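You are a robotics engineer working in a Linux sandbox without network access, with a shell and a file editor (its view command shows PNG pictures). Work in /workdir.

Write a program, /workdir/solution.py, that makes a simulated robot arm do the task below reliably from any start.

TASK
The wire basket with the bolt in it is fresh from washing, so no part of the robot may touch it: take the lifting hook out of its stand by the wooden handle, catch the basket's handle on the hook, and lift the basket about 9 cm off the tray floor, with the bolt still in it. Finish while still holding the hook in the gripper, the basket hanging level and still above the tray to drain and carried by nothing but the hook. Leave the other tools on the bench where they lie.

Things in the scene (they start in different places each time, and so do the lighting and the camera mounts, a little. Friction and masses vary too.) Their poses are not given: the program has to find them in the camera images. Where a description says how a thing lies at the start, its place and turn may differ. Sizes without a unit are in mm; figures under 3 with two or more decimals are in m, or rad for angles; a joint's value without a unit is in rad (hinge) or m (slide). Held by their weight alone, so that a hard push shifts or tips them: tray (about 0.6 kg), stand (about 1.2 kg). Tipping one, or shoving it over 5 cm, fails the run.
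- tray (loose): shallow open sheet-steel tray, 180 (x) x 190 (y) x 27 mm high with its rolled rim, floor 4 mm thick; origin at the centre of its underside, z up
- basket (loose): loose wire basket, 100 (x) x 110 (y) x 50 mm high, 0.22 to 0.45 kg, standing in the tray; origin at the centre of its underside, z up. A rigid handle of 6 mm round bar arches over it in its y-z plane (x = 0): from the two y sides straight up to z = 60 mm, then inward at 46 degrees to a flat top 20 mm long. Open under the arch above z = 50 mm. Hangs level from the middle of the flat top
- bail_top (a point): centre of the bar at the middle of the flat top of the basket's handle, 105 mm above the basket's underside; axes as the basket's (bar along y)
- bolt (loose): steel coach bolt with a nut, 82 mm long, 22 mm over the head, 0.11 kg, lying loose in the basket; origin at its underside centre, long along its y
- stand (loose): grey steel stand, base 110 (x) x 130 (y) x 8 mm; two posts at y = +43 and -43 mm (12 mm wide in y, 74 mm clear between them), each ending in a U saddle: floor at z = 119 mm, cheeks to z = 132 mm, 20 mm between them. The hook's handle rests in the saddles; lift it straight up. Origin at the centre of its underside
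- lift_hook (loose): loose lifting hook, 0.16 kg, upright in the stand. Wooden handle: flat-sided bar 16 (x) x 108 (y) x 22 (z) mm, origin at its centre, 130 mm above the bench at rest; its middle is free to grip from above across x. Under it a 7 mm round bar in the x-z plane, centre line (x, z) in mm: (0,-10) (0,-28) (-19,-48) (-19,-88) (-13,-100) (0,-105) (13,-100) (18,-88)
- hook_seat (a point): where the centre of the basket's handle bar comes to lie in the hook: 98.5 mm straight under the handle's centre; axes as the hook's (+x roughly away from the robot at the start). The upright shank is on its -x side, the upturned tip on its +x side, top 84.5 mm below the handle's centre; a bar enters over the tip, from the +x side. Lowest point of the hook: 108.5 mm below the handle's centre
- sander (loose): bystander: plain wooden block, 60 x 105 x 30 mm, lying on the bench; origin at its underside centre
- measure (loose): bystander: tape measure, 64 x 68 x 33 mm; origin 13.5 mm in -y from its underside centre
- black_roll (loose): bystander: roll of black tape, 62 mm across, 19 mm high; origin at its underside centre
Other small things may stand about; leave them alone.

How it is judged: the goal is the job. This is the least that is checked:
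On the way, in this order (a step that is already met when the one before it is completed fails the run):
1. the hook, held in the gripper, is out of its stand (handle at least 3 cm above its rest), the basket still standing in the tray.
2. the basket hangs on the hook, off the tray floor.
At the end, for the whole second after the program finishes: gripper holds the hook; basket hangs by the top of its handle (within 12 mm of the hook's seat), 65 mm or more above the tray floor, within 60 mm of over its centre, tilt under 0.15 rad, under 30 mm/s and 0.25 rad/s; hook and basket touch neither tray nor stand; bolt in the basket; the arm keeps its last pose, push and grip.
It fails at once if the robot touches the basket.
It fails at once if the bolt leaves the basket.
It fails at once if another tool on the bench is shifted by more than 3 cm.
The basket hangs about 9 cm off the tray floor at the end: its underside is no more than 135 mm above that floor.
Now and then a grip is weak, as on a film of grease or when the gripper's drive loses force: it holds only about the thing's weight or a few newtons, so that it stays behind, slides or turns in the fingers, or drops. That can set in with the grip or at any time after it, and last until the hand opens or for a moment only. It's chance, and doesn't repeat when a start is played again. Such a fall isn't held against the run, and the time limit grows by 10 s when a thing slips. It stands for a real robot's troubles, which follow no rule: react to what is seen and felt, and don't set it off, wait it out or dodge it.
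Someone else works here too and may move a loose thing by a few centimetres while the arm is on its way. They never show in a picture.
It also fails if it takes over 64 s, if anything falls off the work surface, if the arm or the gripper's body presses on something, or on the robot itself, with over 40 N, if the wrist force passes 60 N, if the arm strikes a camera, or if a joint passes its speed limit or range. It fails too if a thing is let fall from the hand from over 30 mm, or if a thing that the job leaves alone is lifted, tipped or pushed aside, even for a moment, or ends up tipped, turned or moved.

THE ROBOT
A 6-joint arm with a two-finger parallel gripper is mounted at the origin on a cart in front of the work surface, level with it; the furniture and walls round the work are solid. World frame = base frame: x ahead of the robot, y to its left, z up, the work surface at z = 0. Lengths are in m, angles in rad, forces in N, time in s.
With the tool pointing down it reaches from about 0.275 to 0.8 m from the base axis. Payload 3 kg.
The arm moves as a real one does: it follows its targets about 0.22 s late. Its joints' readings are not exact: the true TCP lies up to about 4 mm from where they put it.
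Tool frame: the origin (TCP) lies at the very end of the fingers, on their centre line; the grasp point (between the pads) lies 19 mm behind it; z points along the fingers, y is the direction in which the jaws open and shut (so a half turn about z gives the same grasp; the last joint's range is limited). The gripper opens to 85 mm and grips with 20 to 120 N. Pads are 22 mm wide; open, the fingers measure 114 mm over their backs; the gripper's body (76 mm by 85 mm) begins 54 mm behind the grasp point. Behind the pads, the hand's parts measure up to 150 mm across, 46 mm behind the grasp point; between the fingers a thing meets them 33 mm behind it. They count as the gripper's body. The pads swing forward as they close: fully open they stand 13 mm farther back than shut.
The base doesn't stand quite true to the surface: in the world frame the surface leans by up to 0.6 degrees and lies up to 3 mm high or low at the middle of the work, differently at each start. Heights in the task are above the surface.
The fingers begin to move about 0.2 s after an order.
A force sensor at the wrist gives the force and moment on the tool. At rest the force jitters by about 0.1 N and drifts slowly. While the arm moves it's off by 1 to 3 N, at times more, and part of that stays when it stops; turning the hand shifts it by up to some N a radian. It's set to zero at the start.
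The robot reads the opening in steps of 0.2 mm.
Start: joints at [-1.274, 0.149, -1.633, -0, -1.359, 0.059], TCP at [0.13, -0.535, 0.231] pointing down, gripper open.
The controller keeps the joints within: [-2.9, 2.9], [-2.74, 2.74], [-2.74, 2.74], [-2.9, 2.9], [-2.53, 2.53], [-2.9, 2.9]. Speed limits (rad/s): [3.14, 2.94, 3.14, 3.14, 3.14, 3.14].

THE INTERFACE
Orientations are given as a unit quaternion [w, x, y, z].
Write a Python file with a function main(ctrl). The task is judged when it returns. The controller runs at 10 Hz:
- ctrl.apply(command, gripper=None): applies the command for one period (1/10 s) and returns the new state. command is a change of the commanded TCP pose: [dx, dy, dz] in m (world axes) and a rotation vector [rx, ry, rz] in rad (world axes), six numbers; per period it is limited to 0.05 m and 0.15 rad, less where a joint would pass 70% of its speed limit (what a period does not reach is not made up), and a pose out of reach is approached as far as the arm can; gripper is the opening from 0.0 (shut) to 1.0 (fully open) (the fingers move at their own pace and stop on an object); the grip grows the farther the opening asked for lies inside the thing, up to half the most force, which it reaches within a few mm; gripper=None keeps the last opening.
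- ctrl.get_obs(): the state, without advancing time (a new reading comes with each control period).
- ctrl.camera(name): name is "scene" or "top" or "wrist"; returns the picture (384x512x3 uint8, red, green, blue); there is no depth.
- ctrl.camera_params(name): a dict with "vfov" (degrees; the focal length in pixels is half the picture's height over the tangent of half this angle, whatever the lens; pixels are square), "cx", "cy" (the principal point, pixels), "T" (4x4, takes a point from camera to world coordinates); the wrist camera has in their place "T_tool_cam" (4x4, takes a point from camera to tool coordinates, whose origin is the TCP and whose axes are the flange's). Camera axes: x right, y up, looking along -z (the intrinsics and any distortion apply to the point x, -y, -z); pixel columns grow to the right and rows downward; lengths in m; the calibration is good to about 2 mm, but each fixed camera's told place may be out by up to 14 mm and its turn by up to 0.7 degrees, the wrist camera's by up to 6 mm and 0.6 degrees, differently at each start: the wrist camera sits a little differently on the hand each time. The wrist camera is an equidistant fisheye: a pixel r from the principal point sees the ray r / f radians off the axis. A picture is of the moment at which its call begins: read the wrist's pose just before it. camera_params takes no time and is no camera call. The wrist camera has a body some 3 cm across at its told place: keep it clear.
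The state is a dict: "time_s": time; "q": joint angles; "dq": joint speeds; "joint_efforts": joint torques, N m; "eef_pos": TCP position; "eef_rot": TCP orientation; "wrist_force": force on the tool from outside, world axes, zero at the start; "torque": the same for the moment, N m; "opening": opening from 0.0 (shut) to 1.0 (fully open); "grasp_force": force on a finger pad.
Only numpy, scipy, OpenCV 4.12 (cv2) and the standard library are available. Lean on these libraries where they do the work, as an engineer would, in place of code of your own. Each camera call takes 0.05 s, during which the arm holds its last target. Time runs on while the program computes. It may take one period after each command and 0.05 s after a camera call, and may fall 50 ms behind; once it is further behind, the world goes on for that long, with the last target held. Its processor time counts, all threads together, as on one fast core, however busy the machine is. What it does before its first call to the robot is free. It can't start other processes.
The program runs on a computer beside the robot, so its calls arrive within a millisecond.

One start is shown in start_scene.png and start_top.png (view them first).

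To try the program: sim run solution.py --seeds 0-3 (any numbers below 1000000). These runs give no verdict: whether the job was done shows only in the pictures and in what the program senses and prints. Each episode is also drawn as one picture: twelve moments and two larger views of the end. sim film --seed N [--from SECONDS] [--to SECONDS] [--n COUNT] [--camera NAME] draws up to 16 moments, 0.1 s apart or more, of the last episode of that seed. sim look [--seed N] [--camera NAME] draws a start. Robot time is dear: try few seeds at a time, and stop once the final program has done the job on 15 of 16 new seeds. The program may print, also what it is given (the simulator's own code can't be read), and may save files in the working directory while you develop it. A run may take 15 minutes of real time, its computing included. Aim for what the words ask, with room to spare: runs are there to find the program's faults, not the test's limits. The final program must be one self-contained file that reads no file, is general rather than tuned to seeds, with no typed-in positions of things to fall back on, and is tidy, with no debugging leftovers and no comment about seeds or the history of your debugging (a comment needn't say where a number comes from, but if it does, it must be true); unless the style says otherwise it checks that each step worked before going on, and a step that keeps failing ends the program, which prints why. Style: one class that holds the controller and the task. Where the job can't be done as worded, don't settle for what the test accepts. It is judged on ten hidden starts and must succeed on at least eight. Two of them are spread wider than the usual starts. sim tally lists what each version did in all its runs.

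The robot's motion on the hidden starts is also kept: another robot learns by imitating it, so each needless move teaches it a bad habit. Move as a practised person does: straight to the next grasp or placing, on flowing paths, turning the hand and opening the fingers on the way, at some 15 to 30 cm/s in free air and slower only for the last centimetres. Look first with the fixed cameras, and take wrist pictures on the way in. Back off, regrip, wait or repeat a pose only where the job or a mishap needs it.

View /workdir/start_scene.png

View /workdir/start_top.png

```bash
cd /workdir; ls -la; sim --help; sim run --help; sim look --help; sim film --help; nproc; python3 -c "import cv2,scipy,numpy;print(cv2.__version__,scipy.__version__,numpy.__version__)"
```

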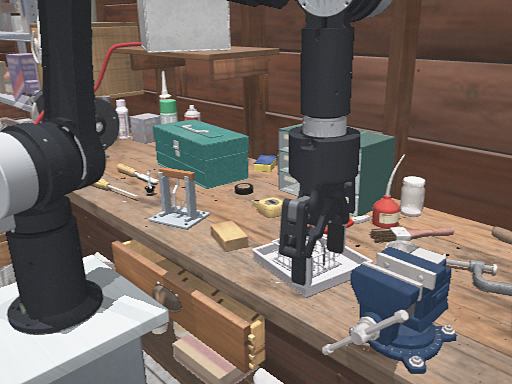

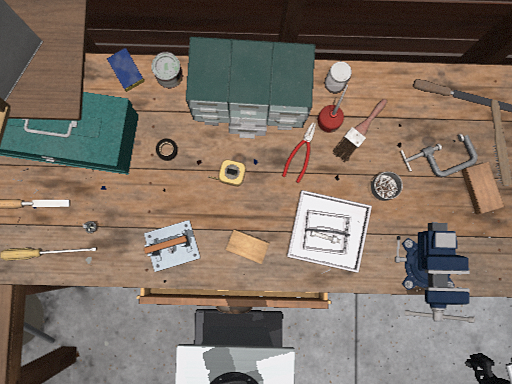

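```text
total 696
drwxr-xr-x  3 agent agent   4096 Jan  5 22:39 .
drwxr-xr-x 23 root  root    4096 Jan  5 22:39 ..
drwxr-xr-x  2 agent agent   4096 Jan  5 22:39 pics
-rw-r--r--  1 agent agent 344251 Jan  1  1970 start_scene.png
-rw-r--r--  1 agent agent 348696 Jan  1  1970 start_top.png
usage: sim [-h] {run,look,film,tally} ...

positional arguments:
  {run,look,film,tally}

options:
  -h, --help            show this help message and exit
usage: sim run [-h] [--seeds SEEDS] [--film] program

positional arguments:
  program

options:
  -h, --help     show this help message and exit
  --seeds SEEDS
  --film
usage: sim look [-h] [--seed SEED] [--camera CAMERA]

options:
  -h, --help       show this help message and exit
  --seed SEED
  --camera CAMERA
usage: sim film [-h] [--seed SEED] [--from START] [--to STOP] [--n N]
                [--camera CAMERA]

options:
  -h, --help       show this help message and exit
  --seed SEED
  --from START
  --to STOP
  --n N
  --camera CAMERA
4
4.12.0 1.16.1 2.3.5
```

```bash
cd /workdir; sim tally; for s in 0 1 2; do sim look --seed $s; done; sim look --seed 0 --camera wrist; ls pics
```

```text
no runs yet
picture: /workdir/pics/look_1.png
picture: /workdir/pics/look_2.png
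picture: /workdir/pics/look_3.png
picture: /workdir/pics/look_4.png
look_1.png
look_2.png
look_3.png
look_4.png
```

View /workdir/pics/look_1.png

View /workdir/pics/look_2.png

View /workdir/pics/look_4.png

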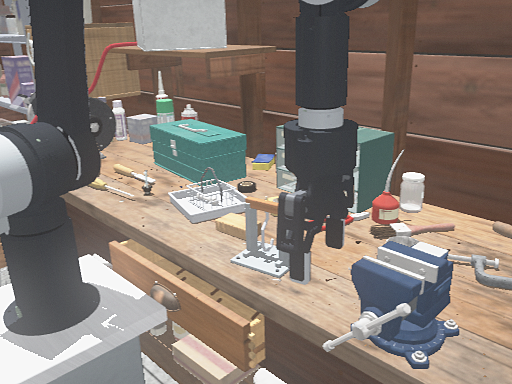

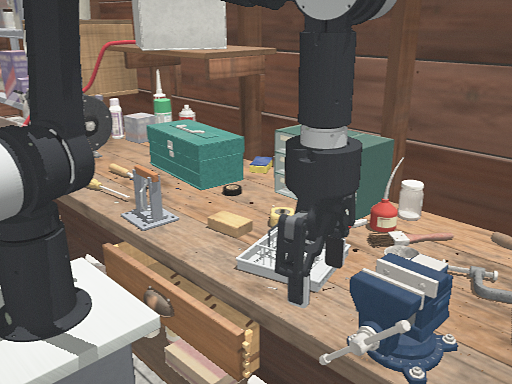

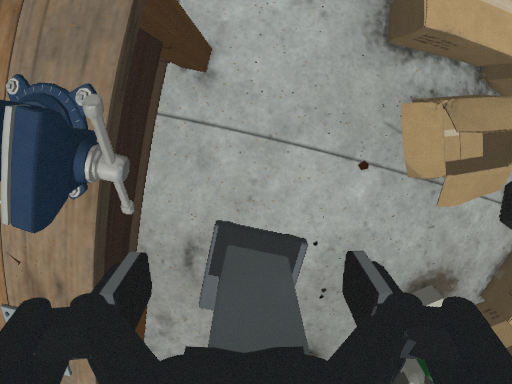

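```bash
cd /workdir; for s in 0 1 2 3 4 5 6 7 8 9 10 11; do sim look --seed $s --camera top; done >looks.txt; cat looks.txt|tail -2
python3 -c "
import cv2,numpy as np
f=[l.split()[-1] for l in open('looks.txt')]
im=[cv2.imread(x) for x in f];print(im[0].shape)
im=[cv2.resize(i[110:310,90:420],None,fx=1.6,fy=1.6,interpolation=cv2.INTER_CUBIC) for i in im]
cv2.imwrite('m.png',np.vstack([np.hstack(im[i:i+3]) for i in range(0,12,3)]))"
mkdir -p dev data; cat > dev/p0.py <<E
import numpy as np,pickle
def main(ctrl):
    np.set_printoptions(precision=4,suppress=True)
    for n in ['scene','top','wrist']: print(n,ctrl.camera_params(n))
    print(ctrl.get_obs())
E
sim run dev/p0.py --seeds 0
```

View /workdir/m.png

```text
picture: /workdir/pics/look_15.png
picture: /workdir/pics/look_16.png
(384, 512, 3)
seed 0: ran (1.3 s)
  peaks (forces smoothed over 0.04 s; joint_speed as a share of its limit): {'wrist_N': 0.02, 'joint_speed': 0.0}
  printed:
    scene {'vfov': 44.741990207242736, 'cx': 257.9793466738499, 'cy': 190.56515042956963, 'T': array([[ 0.7058,  0.2677, -0.6559, -0.2492],
           [-0.7073,  0.2131, -0.6741, -0.836 ],
           [-0.0407,  0.9396,  0.3397,  0.5127],
           [ 0.    ,  0.    ,  0.    ,  1.    ]])}
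    top {'vfov': 40.682773027422904, 'cx': 249.08249279248787, 'cy': 202.36107849775948, 'T': array([[-0.003 ,  0.9944, -0.1055,  0.4181],
           [-1.    , -0.0035, -0.004 , -0.0047],
           [-0.0044,  0.1055,  0.9944,  1.4144],
           [ 0.    ,  0.    ,  0.    ,  1.    ]])}
    wrist {'vfov': 59.2038011868828, 'cx': 252.66238433740307, 'cy': 191.77938875490935, 'T_tool_cam': array([[ 0.0001,  0.9635,  0.2677,  0.0687],
           [ 1.    , -0.0001, -0.0001,  0.0047],
           [-0.    ,  0.2677, -0.9635, -0.142 ],
           [ 0.    ,  0.    ,  0.    ,  1.    ]])}
    {'time_s': 0.0, 'q': array([-1.2741,  0.1496, -1.6335,  0.0001, -1.3595,  0.0589]), 'dq': array([ 0.001 , -0.0006, -0.0017, -0.0013, -0.0015,  0.0003]), 'joint_efforts': array([ -0.0321, -34.4642,  20.2029,  -0.7204,   0.0053,   0.012 ]), 'eef_pos': array([ 0.1295, -0.5343,  0.2308]), 'eef_rot': array([-0.0003,  0.786 , -0.6182, -0.0004]), 'wrist_force': array([0., 0., 0.]), 'torque': array([-0.0001, -0.0009,  0.0005]), 'grasp_force': 0.0, 'opening': 0.9997189695550351}
1 run
```

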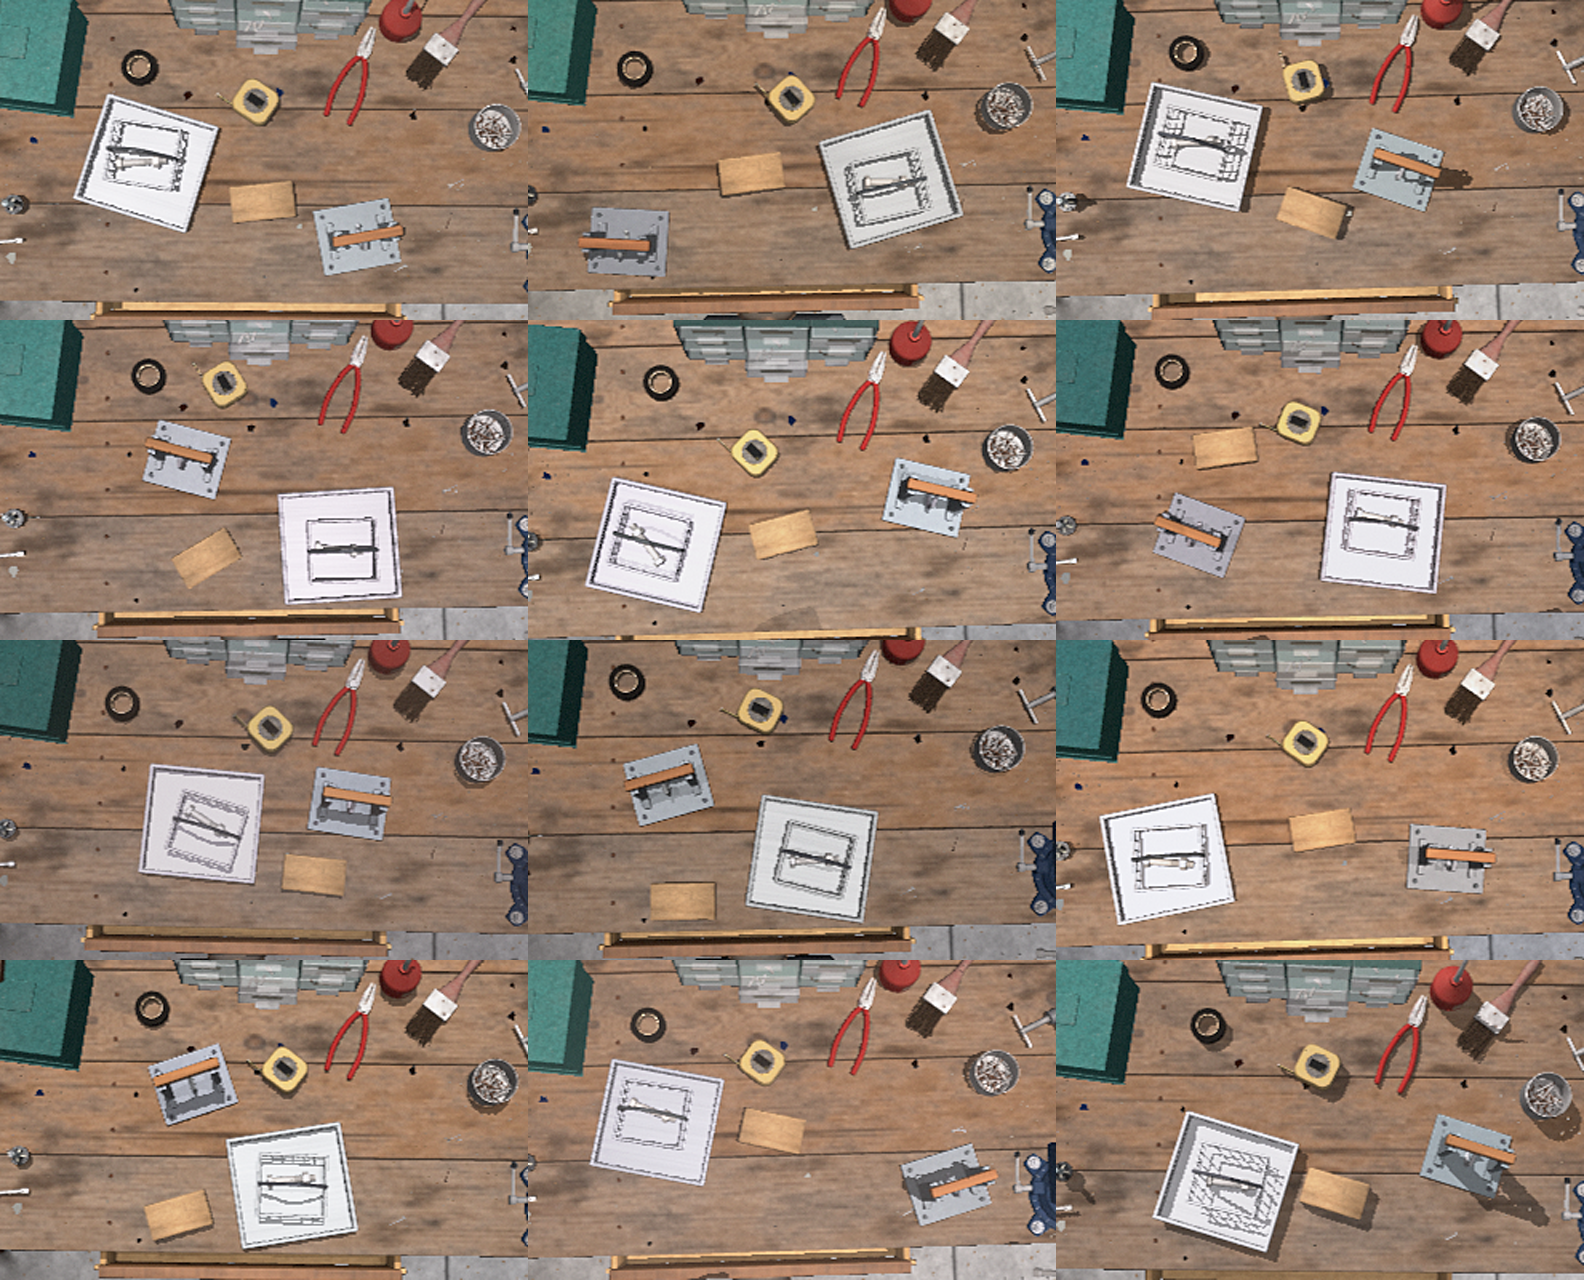

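```bash
cd /workdir; cat > dev/base.py <<'E'
import cv2
import numpy as np
from scipy.spatial.transform import Rotation

def pose(position, yaw=0.0):
    T = np.eye(4)
    c, s = np.cos(yaw), np.sin(yaw)
    T[:2, :2] = [[c, -s], [s, c]]
    T[:3, 3] = position
    return T

def transform(T, points):
    return np.asarray(points) @ T[:3, :3].T + T[:3, 3]

def yaw_of(T):
    return np.arctan2(T[1, 0], T[0, 0])

class View:
    def __init__(self, image, params, T, fisheye):
        self.image, self.T, self.fisheye = image, T, fisheye
        self.focal = image.shape[0] / 2 / np.tan(np.radians(params["vfov"]) / 2)
        self.centre = np.array([params["cx"], params["cy"]])

    def project(self, points):
        p = (np.asarray(points) - self.T[:3, 3]) @ self.T[:3, :3] * [1, -1, -1]
        if self.fisheye:
            r = np.maximum(np.hypot(p[..., 0], p[..., 1]), 1e-9)
            scale = np.arctan2(r, p[..., 2]) / r
        else:
            scale = 1 / p[..., 2]
        return self.centre + self.focal * p[..., :2] * scale[..., None]

    def plan(self, xs, ys, z):
        gx, gy = np.meshgrid(xs, ys, indexing="ij")
        px = self.project(np.dstack([gx, gy, np.full_like(gx, z)])).astype(np.float32)
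        return cv2.remap(self.image, px, None, cv2.INTER_LINEAR).astype(np.float32)

def box_kernel(size, yaw, cell, radius):
    u = np.arange(-radius, radius + 1) * cell
    gx, gy = np.meshgrid(u, u, indexing="ij")
    a = np.abs(gx * np.cos(yaw) + gy * np.sin(yaw))
    b = np.abs(gy * np.cos(yaw) - gx * np.sin(yaw))
    return (np.clip((size[0] / 2 - a) / cell + .5, 0, 1) * np.clip((size[1] / 2 - b) / cell + .5, 0, 1)).astype(np.float32)

def box_contrast(feature, size, margin, yaw, cell):
    outer = np.add(size, 2 * margin)
    radius = int(np.hypot(*outer) / 2 / cell) + 1
    inside = box_kernel(size, yaw, cell, radius)
    ring = box_kernel(outer, yaw, cell, radius) - inside
    return cv2.filter2D(feature, -1, inside / inside.sum() - ring / ring.sum())

def warmth(rgb):
    return (rgb[..., 0] - rgb[..., 2]) / (rgb[..., 0] + rgb[..., 2] + 20)

def steel(rgb):
    hi, lo = rgb.max(-1), rgb.min(-1)
    return np.clip((0.12 - warmth(rgb)) / 0.06, 0, 1) * np.clip((0.35-(hi - lo) / (hi + 10)) / 0.1, 0, 1)

def survey(top):
    cell = 0.004
    xs, ys = np.arange(0.22, 0.78, cell), np.arange(-0.5, 0.5, cell)
    rim = top.plan(xs, ys, 0.025)
    bright = steel(rim) * np.clip(rim.min(-1) / 160, 0, 1)
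    base = steel(top.plan(xs, ys, 0.008))
    high = top.plan(xs, ys, 0.138)
    wood = np.clip(warmth(high) / 0.35, 0, 1)
    yaws = np.arange(-0.9, 0.91, 0.075)
    trays = np.array([box_contrast(bright, (0.18, 0.19), 0.012, a, cell) for a in yaws])
    hooks = np.array([np.minimum(box_contrast(wood, (0.016, 0.108), 0.008, a, cell), box_contrast(base, (0.11, 0.13), 0.012, a, cell))+box_contrast(wood, (0.016, 0.108), 0.008, a, cell) for a in yaws])
    out = []
    for s, z in ((trays, 0), (hooks, 0.13)):
        k, i, j = np.unravel_index(s.argmax(), s.shape)
        m=s.max(0).copy(); m[max(0,i-20):i+20,max(0,j-20):j+20]=0
        out.append((pose([xs[i], ys[j], z], yaws[k]), s.max(), m.max()))
    return out
E
cat > dev/t1.py <<'E'
from base import *
import time
P={'vfov': 40.682773027422904, 'cx': 249.08249279248787, 'cy': 202.36107849775948}
T=np.array([[-0.003 ,  0.9944, -0.1055,  0.4181],[-1.    , -0.0035, -0.004 , -0.0047],[-0.0044,  0.1055,  0.9944,  1.4144],[0,0,0,1]])
for l in open('../looks.txt'):
    v=View(cv2.imread(l.split()[-1])[...,::-1].copy(),P,T,False)
    t=time.process_time();r=survey(v)
    print([(a[:2,3].round(3),round(yaw_of(a),2),round(float(b),2),round(float(c),2)) for a,b,c in r],time.process_time()-t)
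E
cd dev; python3 t1.py | sed 's/np.float64//g'
cat base.py > p1.py; cat >> p1.py <<'E'
import pickle,time
def main(ctrl):
    log=[]
    P={n:ctrl.camera_params(n) for n in ['scene','top','wrist']}
    def shot(n,tag):
        o=ctrl.get_obs(); im=ctrl.camera(n); log.append((n,tag,o,im)); return im
    top=View(shot('top','s'),P['top'],P['top']['T'],False); shot('scene','s')
    (tray,_,_),(hook,_,_)=survey(top)
    o=ctrl.get_obs(); cur=np.r_[o['eef_pos'],yaw_of(Rotation.from_quat(o['eef_rot'],scalar_first=True).as_matrix())+np.pi/2]
    def go(g,tag):
        nonlocal cur
        n=int(np.linalg.norm(g[:3]-cur[:3])/0.02)+4
        s=np.linspace(0,1,n+1); s=s*s*(3-2*s)
        for i,d in enumerate(np.diff(s)):
            e=(g-cur)*d; ctrl.apply([*e[:3],0,0,e[3]])
            if i>n-12 and i%2==0: shot('wrist',tag+'m')
        cur=g
        for i in range(4): ctrl.apply(np.zeros(6))
        shot('wrist',tag); shot('top',tag); shot('scene',tag)
    go(np.r_[hook[:2,3],0.23,yaw_of(hook)],'h1')
    go(np.r_[hook[:2,3],0.165,yaw_of(hook)],'h2')
    go(np.r_[hook[:2,3],0.27,yaw_of(hook)],'h3')
    go(np.r_[tray[:2,3]-[.035,0],0.25,yaw_of(tray)],'b1')
    go(np.r_[tray[:2,3]-[.035,0],0.16,yaw_of(tray)],'b2')
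    pickle.dump((P,tray,hook,log),open('/workdir/data/a_%d.pkl'%(P['top']['cx']*100),'wb'))
    print(P['wrist'],P['top']['cx'])
E
cd ..; sim run dev/p1.py --seeds 1-2; ls data
```

```text
[(array([ 0.22 , -0.332]), (-0.0), 0.59, 0.59), (array([ 0.416, -0.164]), (0.15), 1.34, 0.41)] 0.30759054600000013
[(array([ 0.512, -0.18 ]), (0.3), 0.62, 0.4), (array([0.408, 0.26 ]), (-0.08), 1.48, 0.41)] 0.254058023
[(array([0.568, 0.196]), (-0.23), 0.71, 0.4), (array([ 0.532, -0.144]), (-0.3), 1.41, 0.42)] 0.23847224500000008
[(array([ 0.436, -0.14 ]), (0.07), 0.7, 0.46), (array([0.58 , 0.116]), (-0.3), 1.33, 0.39)] 0.25059864899999984
[(array([0.44 , 0.208]), (-0.23), 0.6, 0.59), (array([ 0.52, -0.24]), (-0.23), 1.38, 0.39)] 0.24841940699999987
[(array([ 0.456, -0.12 ]), (-0.15), 0.77, 0.38), (array([0.456, 0.188]), (-0.38), 1.47, 0.37)] 0.23992302700000012
[(array([0.508, 0.092]), (-0.08), 0.73, 0.35), (array([ 0.54 , -0.156]), (-0.15), 1.33, 0.45)] 0.23224586899999977
[(array([ 0.452, -0.044]), (-0.15), 0.62, 0.36), (array([0.572, 0.192]), (0.3), 1.36, 0.36)] 0.246814745
[(array([0.448, 0.244]), (0.22), 0.67, 0.52), (array([ 0.448, -0.228]), (-0.08), 1.43, 0.46)] 0.2423791099999999
[(array([ 0.436, -0.06 ]), (0.15), 0.74, 0.4), (array([0.612, 0.108]), (0.3), 1.47, 0.44)] 0.23625431300000033
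[(array([0.544, 0.212]), (-0.15), 0.74, 0.42), (array([ 0.436, -0.272]), (0.3), 1.41, 0.38)] 0.23460931999999968
[(array([0.44, 0.14]), (-0.3), 0.59, 0.55), (array([ 0.488, -0.26 ]), (-0.3), 1.41, 0.38)] 0.24488136299999974
seed 1: ran (15.05 s, 0.2 s of it while the program computed)
  peaks (forces smoothed over 0.04 s; joint_speed as a share of its limit): {'wrist_N': 1.03, 'joint_speed': 0.33}
  printed:
    {'vfov': 59.2038011868828, 'cx': 252.66238433740307, 'cy': 191.77938875490935, 'T_tool_cam': array([[ 1.45061586e-04,  9.63488596e-01,  2.67749331e-01,
             6.86656569e-02],
           [ 9.99999989e-01, -1.36439746e-04, -5.08066417e-05,
             4.69545476e-03],
           [-1.24199691e-05,  2.67749335e-01, -9.63488606e-01,
            -1.41977103e-01],
           [ 0.00000000e+00,  0.00000000e+00,  0.00000000e+00,
             1.00000000e+00]])} 249.08249279248787
seed 2: ran (12.9 s, 0.2 s of it while the program computed)
  peaks (forces smoothed over 0.04 s; joint_speed as a share of its limit): {'wrist_N': 1.05, 'joint_speed': 0.27}
  printed:
    {'vfov': 59.2038011868828, 'cx': 252.66238433740307, 'cy': 191.77938875490935, 'T_tool_cam': array([[ 1.45061586e-04,  9.63488596e-01,  2.67749331e-01,
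             6.86618178e-02],
           [ 9.99999989e-01, -1.36439746e-04, -5.08066417e-05,
             4.68627546e-03],
           [-1.24199691e-05,  2.67749335e-01, -9.63488606e-01,
            -1.41977307e-01],
           [ 0.00000000e+00,  0.00000000e+00,  0.00000000e+00,
             1.00000000e+00]])} 249.08249279248787
seed 1 drawn, picture: /workdir/pics/film_3_1.png
seed 2 drawn, picture: /workdir/pics/film_3_2.png
2 run
a_24908.pkl
```

```bash
cd /workdir; python3 -c "
import pickle,cv2,numpy as np
P,tray,hook,log=pickle.load(open('data/a_24908.pkl','rb'))
print(P['top'])
for n,t,o,i in log: print(n,t,round(o['time_s'],2),o['eef_pos'].round(3),o['wrist_force'].round(2))
g=lambda n,t,k=0:[i for a,b,o,i in log if a==n and b==t][k][...,::-1]
im=[g('wrist','h1m',1),g('wrist','h1'),g('wrist','h2'),g('wrist','b1m',1),g('wrist','b1'),g('wrist','b2'),g('top','h2'),g('scene','h2'),g('scene','b2')]
cv2.imwrite('m.png',np.vstack([np.hstack(im[i:i+3]) for i in range(0,9,3)]))
cv2.imwrite('m2.png',cv2.resize(np.hstack([im[2],im[5]]),None,fx=2,fy=2,interpolation=cv2.INTER_CUBIC))"
```

View /workdir/m.png

View /workdir/m2.png

```text
{'vfov': 40.682773027422904, 'cx': 249.08249279248787, 'cy': 202.36107849775948, 'T': array([[-0.03054589,  0.99366898, -0.10811525,  0.39846026],
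       [-0.99942034, -0.03198981, -0.01164589, -0.02580641],
       [-0.01503075,  0.10769685,  0.99407015,  1.43770897],
       [ 0.        ,  0.        ,  0.        ,  1.        ]])}
top s 0.0 [ 0.13  -0.534  0.231] [0. 0. 0.]
scene s 0.05 [ 0.13  -0.534  0.231] [-0.01  0.03 -0.07]
wrist h1m 2.4 [ 0.39  -0.275  0.231] [-1.61  0.47  0.21]
wrist h1m 2.65 [ 0.426 -0.239  0.231] [-0.24  0.14 -0.79]
wrist h1m 2.9 [ 0.456 -0.21   0.231] [-1.16  0.85 -0.54]
wrist h1m 3.15 [ 0.48  -0.187  0.231] [ 0.45 -0.6   0.57]
wrist h1m 3.4 [ 0.499 -0.171  0.231] [ 0.02 -0.2   0.21]
wrist h1 3.95 [ 0.512 -0.161  0.231] [-0.09 -0.1   0.28]
top h1 4.0 [ 0.512 -0.16   0.231] [-0.09 -0.06  0.14]
scene h1 4.05 [ 0.512 -0.16   0.231] [ 0.01 -0.37  0.08]
wrist h2m 4.2 [ 0.512 -0.16   0.23 ] [-0.24 -0.27  0.25]
wrist h2m 4.45 [ 0.514 -0.161  0.228] [0.14 0.43 0.9 ]
wrist h2m 4.7 [ 0.513 -0.16   0.203] [-0.03 -0.74  1.1 ]
wrist h2m 4.95 [ 0.512 -0.16   0.178] [-0.14 -0.2  -0.57]
wrist h2 5.4 [ 0.512 -0.16   0.166] [-0.3  -0.02  0.17]
top h2 5.45 [ 0.512 -0.16   0.166] [-0.16 -0.24  0.18]
scene h2 5.5 [ 0.512 -0.16   0.166] [-0.42 -0.2   0.13]
wrist h3m 5.65 [ 0.512 -0.16   0.166] [-0.2  -0.08  0.09]
wrist h3m 5.9 [ 0.51  -0.16   0.166] [ 0.07 -0.71 -0.79]
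wrist h3m 6.15 [ 0.511 -0.16   0.193] [-0.25  0.84 -0.56]
wrist h3m 6.4 [ 0.512 -0.16   0.229] [-0.63 -0.59 -0.7 ]
wrist h3m 6.65 [ 0.512 -0.16   0.257] [-0.36 -0.73 -0.95]
wrist h3 7.1 [ 0.512 -0.16   0.27 ] [-0.2  -0.18 -0.02]
top h3 7.15 [ 0.512 -0.16   0.27 ] [-0.02 -0.1   0.12]
scene h3 7.2 [ 0.512 -0.16   0.27 ] [-0.15 -0.28  0.04]
wrist b1m 8.35 [ 0.518 -0.019  0.263] [-0.05  0.22 -0.26]
wrist b1m 8.6 [0.518 0.035 0.263] [ 0.9  -0.54 -0.87]
wrist b1m 8.85 [0.518 0.082 0.258] [-0.8  -0.76  0.38]
wrist b1m 9.1 [0.521 0.124 0.255] [-0.42 -0.84  0.06]
wrist b1m 9.35 [0.524 0.155 0.252] [0.72 0.21 0.77]
wrist b1 9.9 [0.525 0.175 0.251] [-0.09 -0.25 -0.1 ]
top b1 9.95 [0.525 0.175 0.251] [-0.12 -0.22 -0.23]
scene b1 10.0 [0.525 0.176 0.251] [-0.16 -0.24 -0.01]
wrist b2m 10.15 [0.525 0.176 0.251] [-0.16 -0.34 -0.2 ]
wrist b2m 10.4 [0.528 0.177 0.247] [-0.32 -0.14  0.86]
wrist b2m 10.65 [0.526 0.176 0.22 ] [ 0.77  0.21 -0.51]
wrist b2m 10.9 [0.525 0.176 0.188] [-0.08 -0.39  1.32]
wrist b2 11.45 [0.525 0.176 0.161] [-0.13 -0.32  0.16]
top b2 11.5 [0.525 0.176 0.161] [-0.23 -0.39  0.1 ]
scene b2 11.55 [0.525 0.176 0.161] [-0.07 -0.25  0.21]
```

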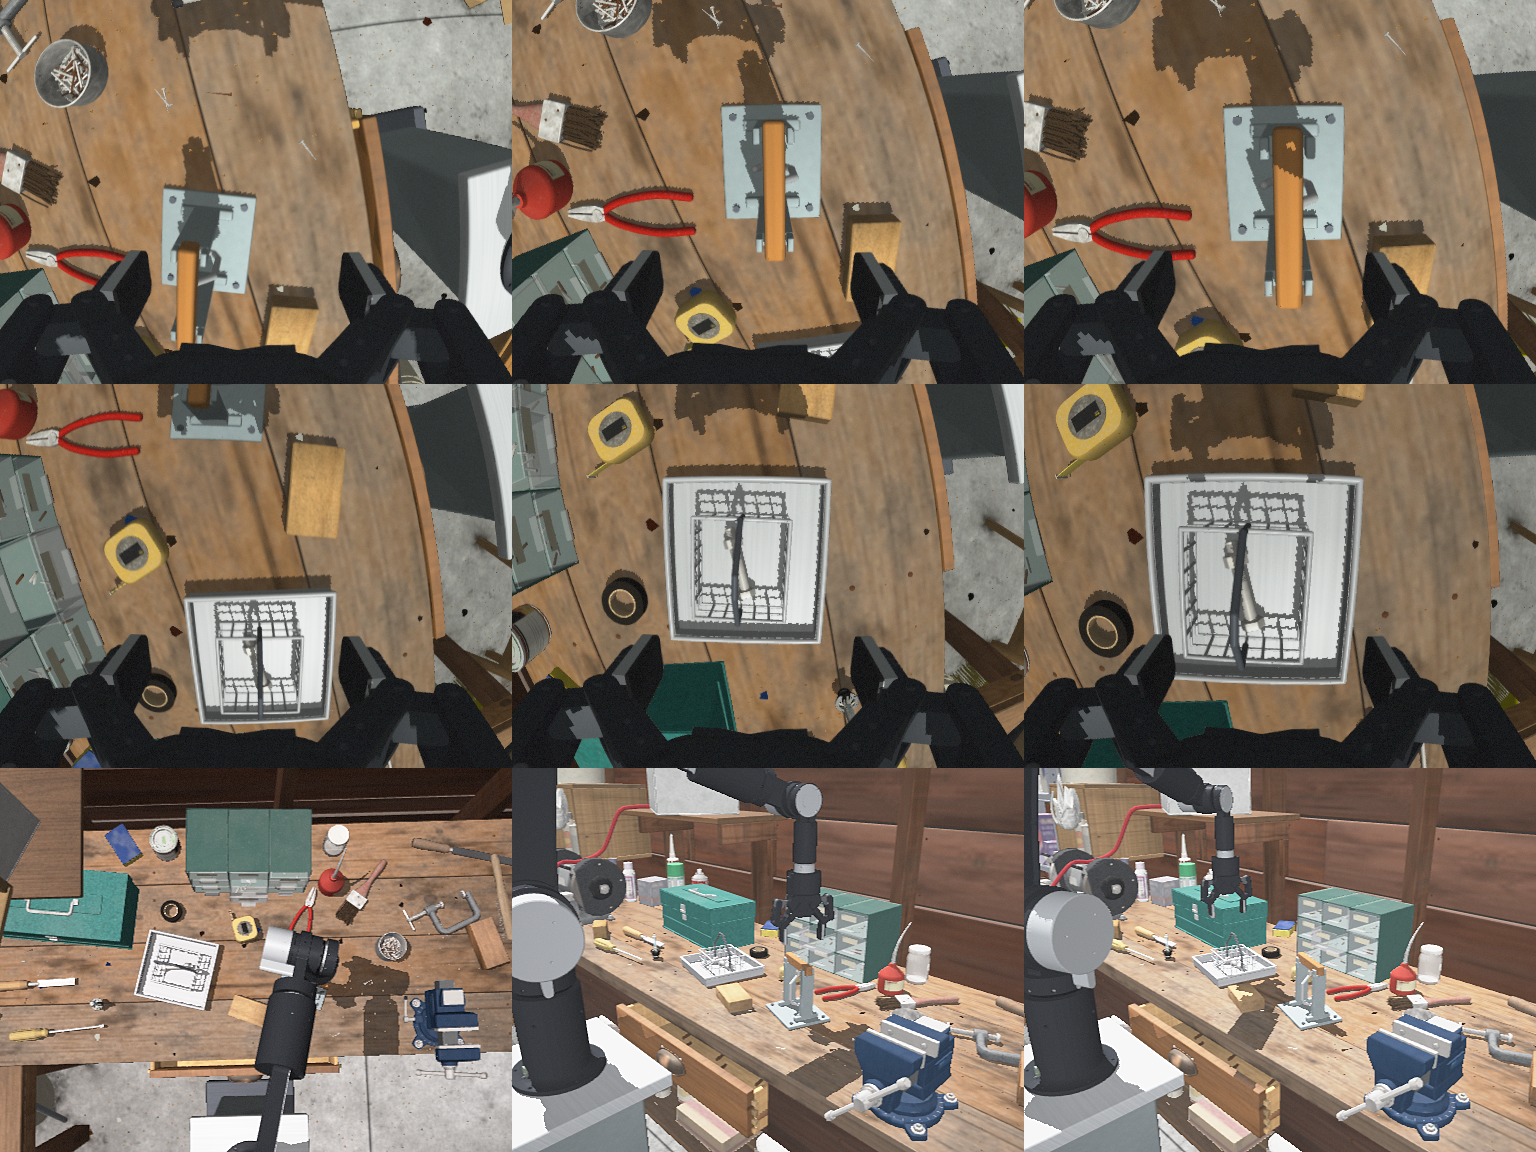

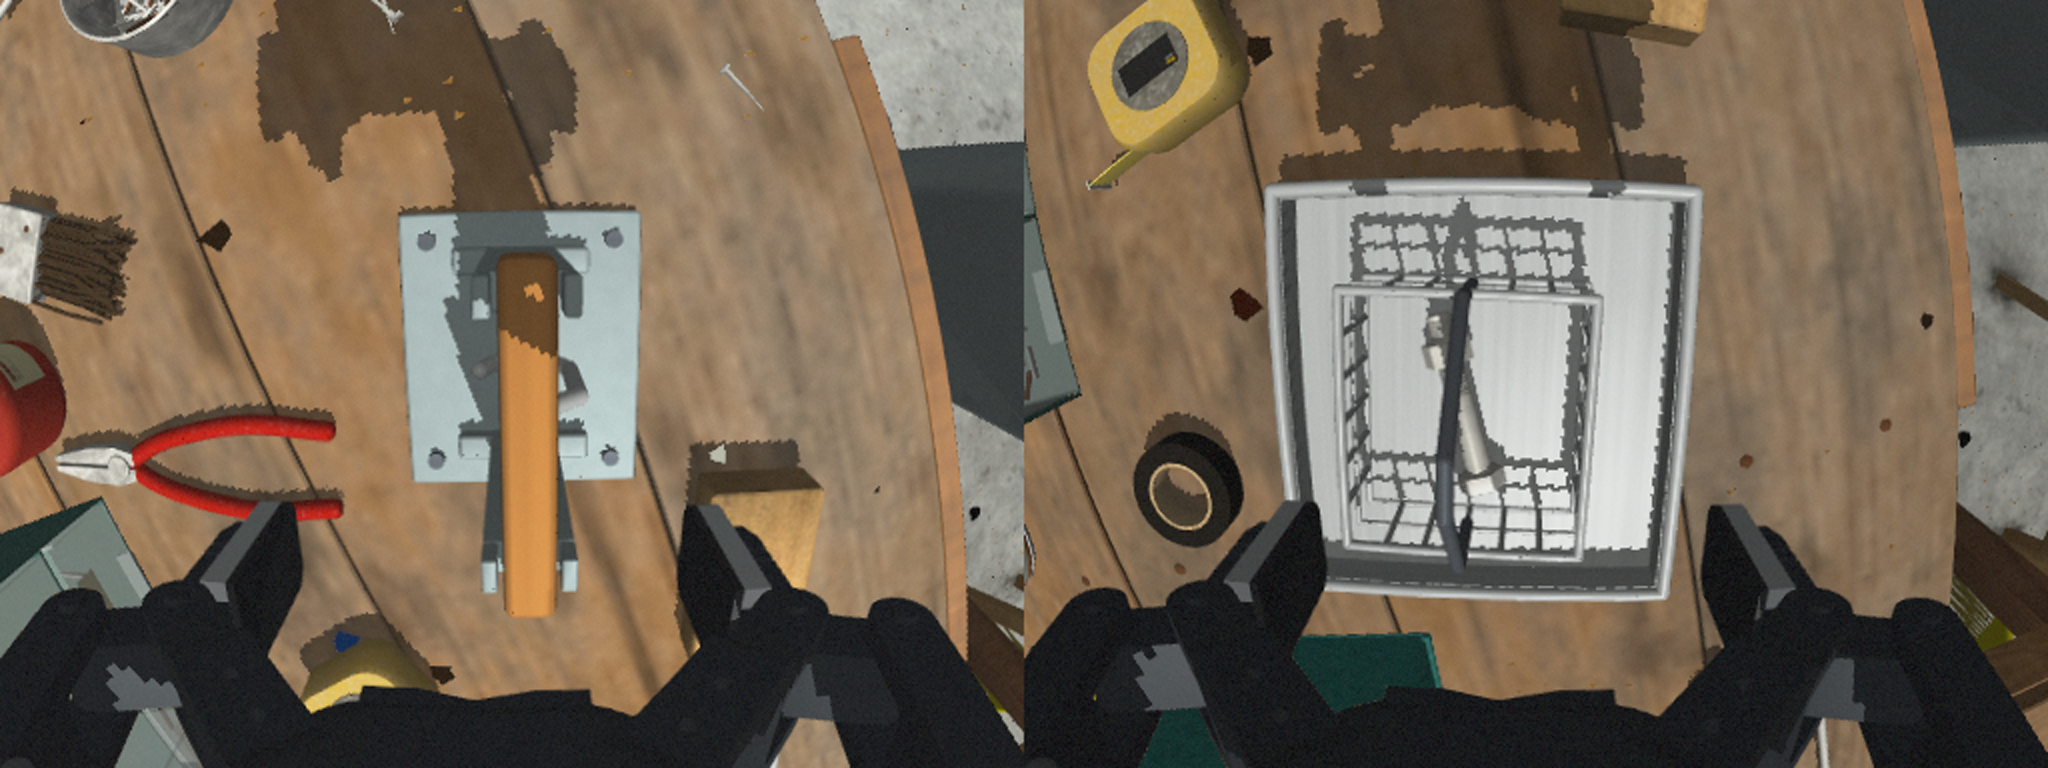

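```bash
cd /workdir; for s in 1 2 3 4 5 6 7 11; do sim look --seed $s --camera wrist; done >looksw.txt
python3 -c "
import cv2,numpy as np
f=[l.split()[-1] for l in open('looksw.txt')]
im=[cv2.imread(x) for x in f]
im=[cv2.resize(i[220:,60:440],None,fx=2,fy=2,interpolation=cv2.INTER_CUBIC) for i in im]
cv2.imwrite('m.png',np.vstack([np.hstack(im[i:i+2]) for i in range(0,8,2)]))"
```

View /workdir/m.png

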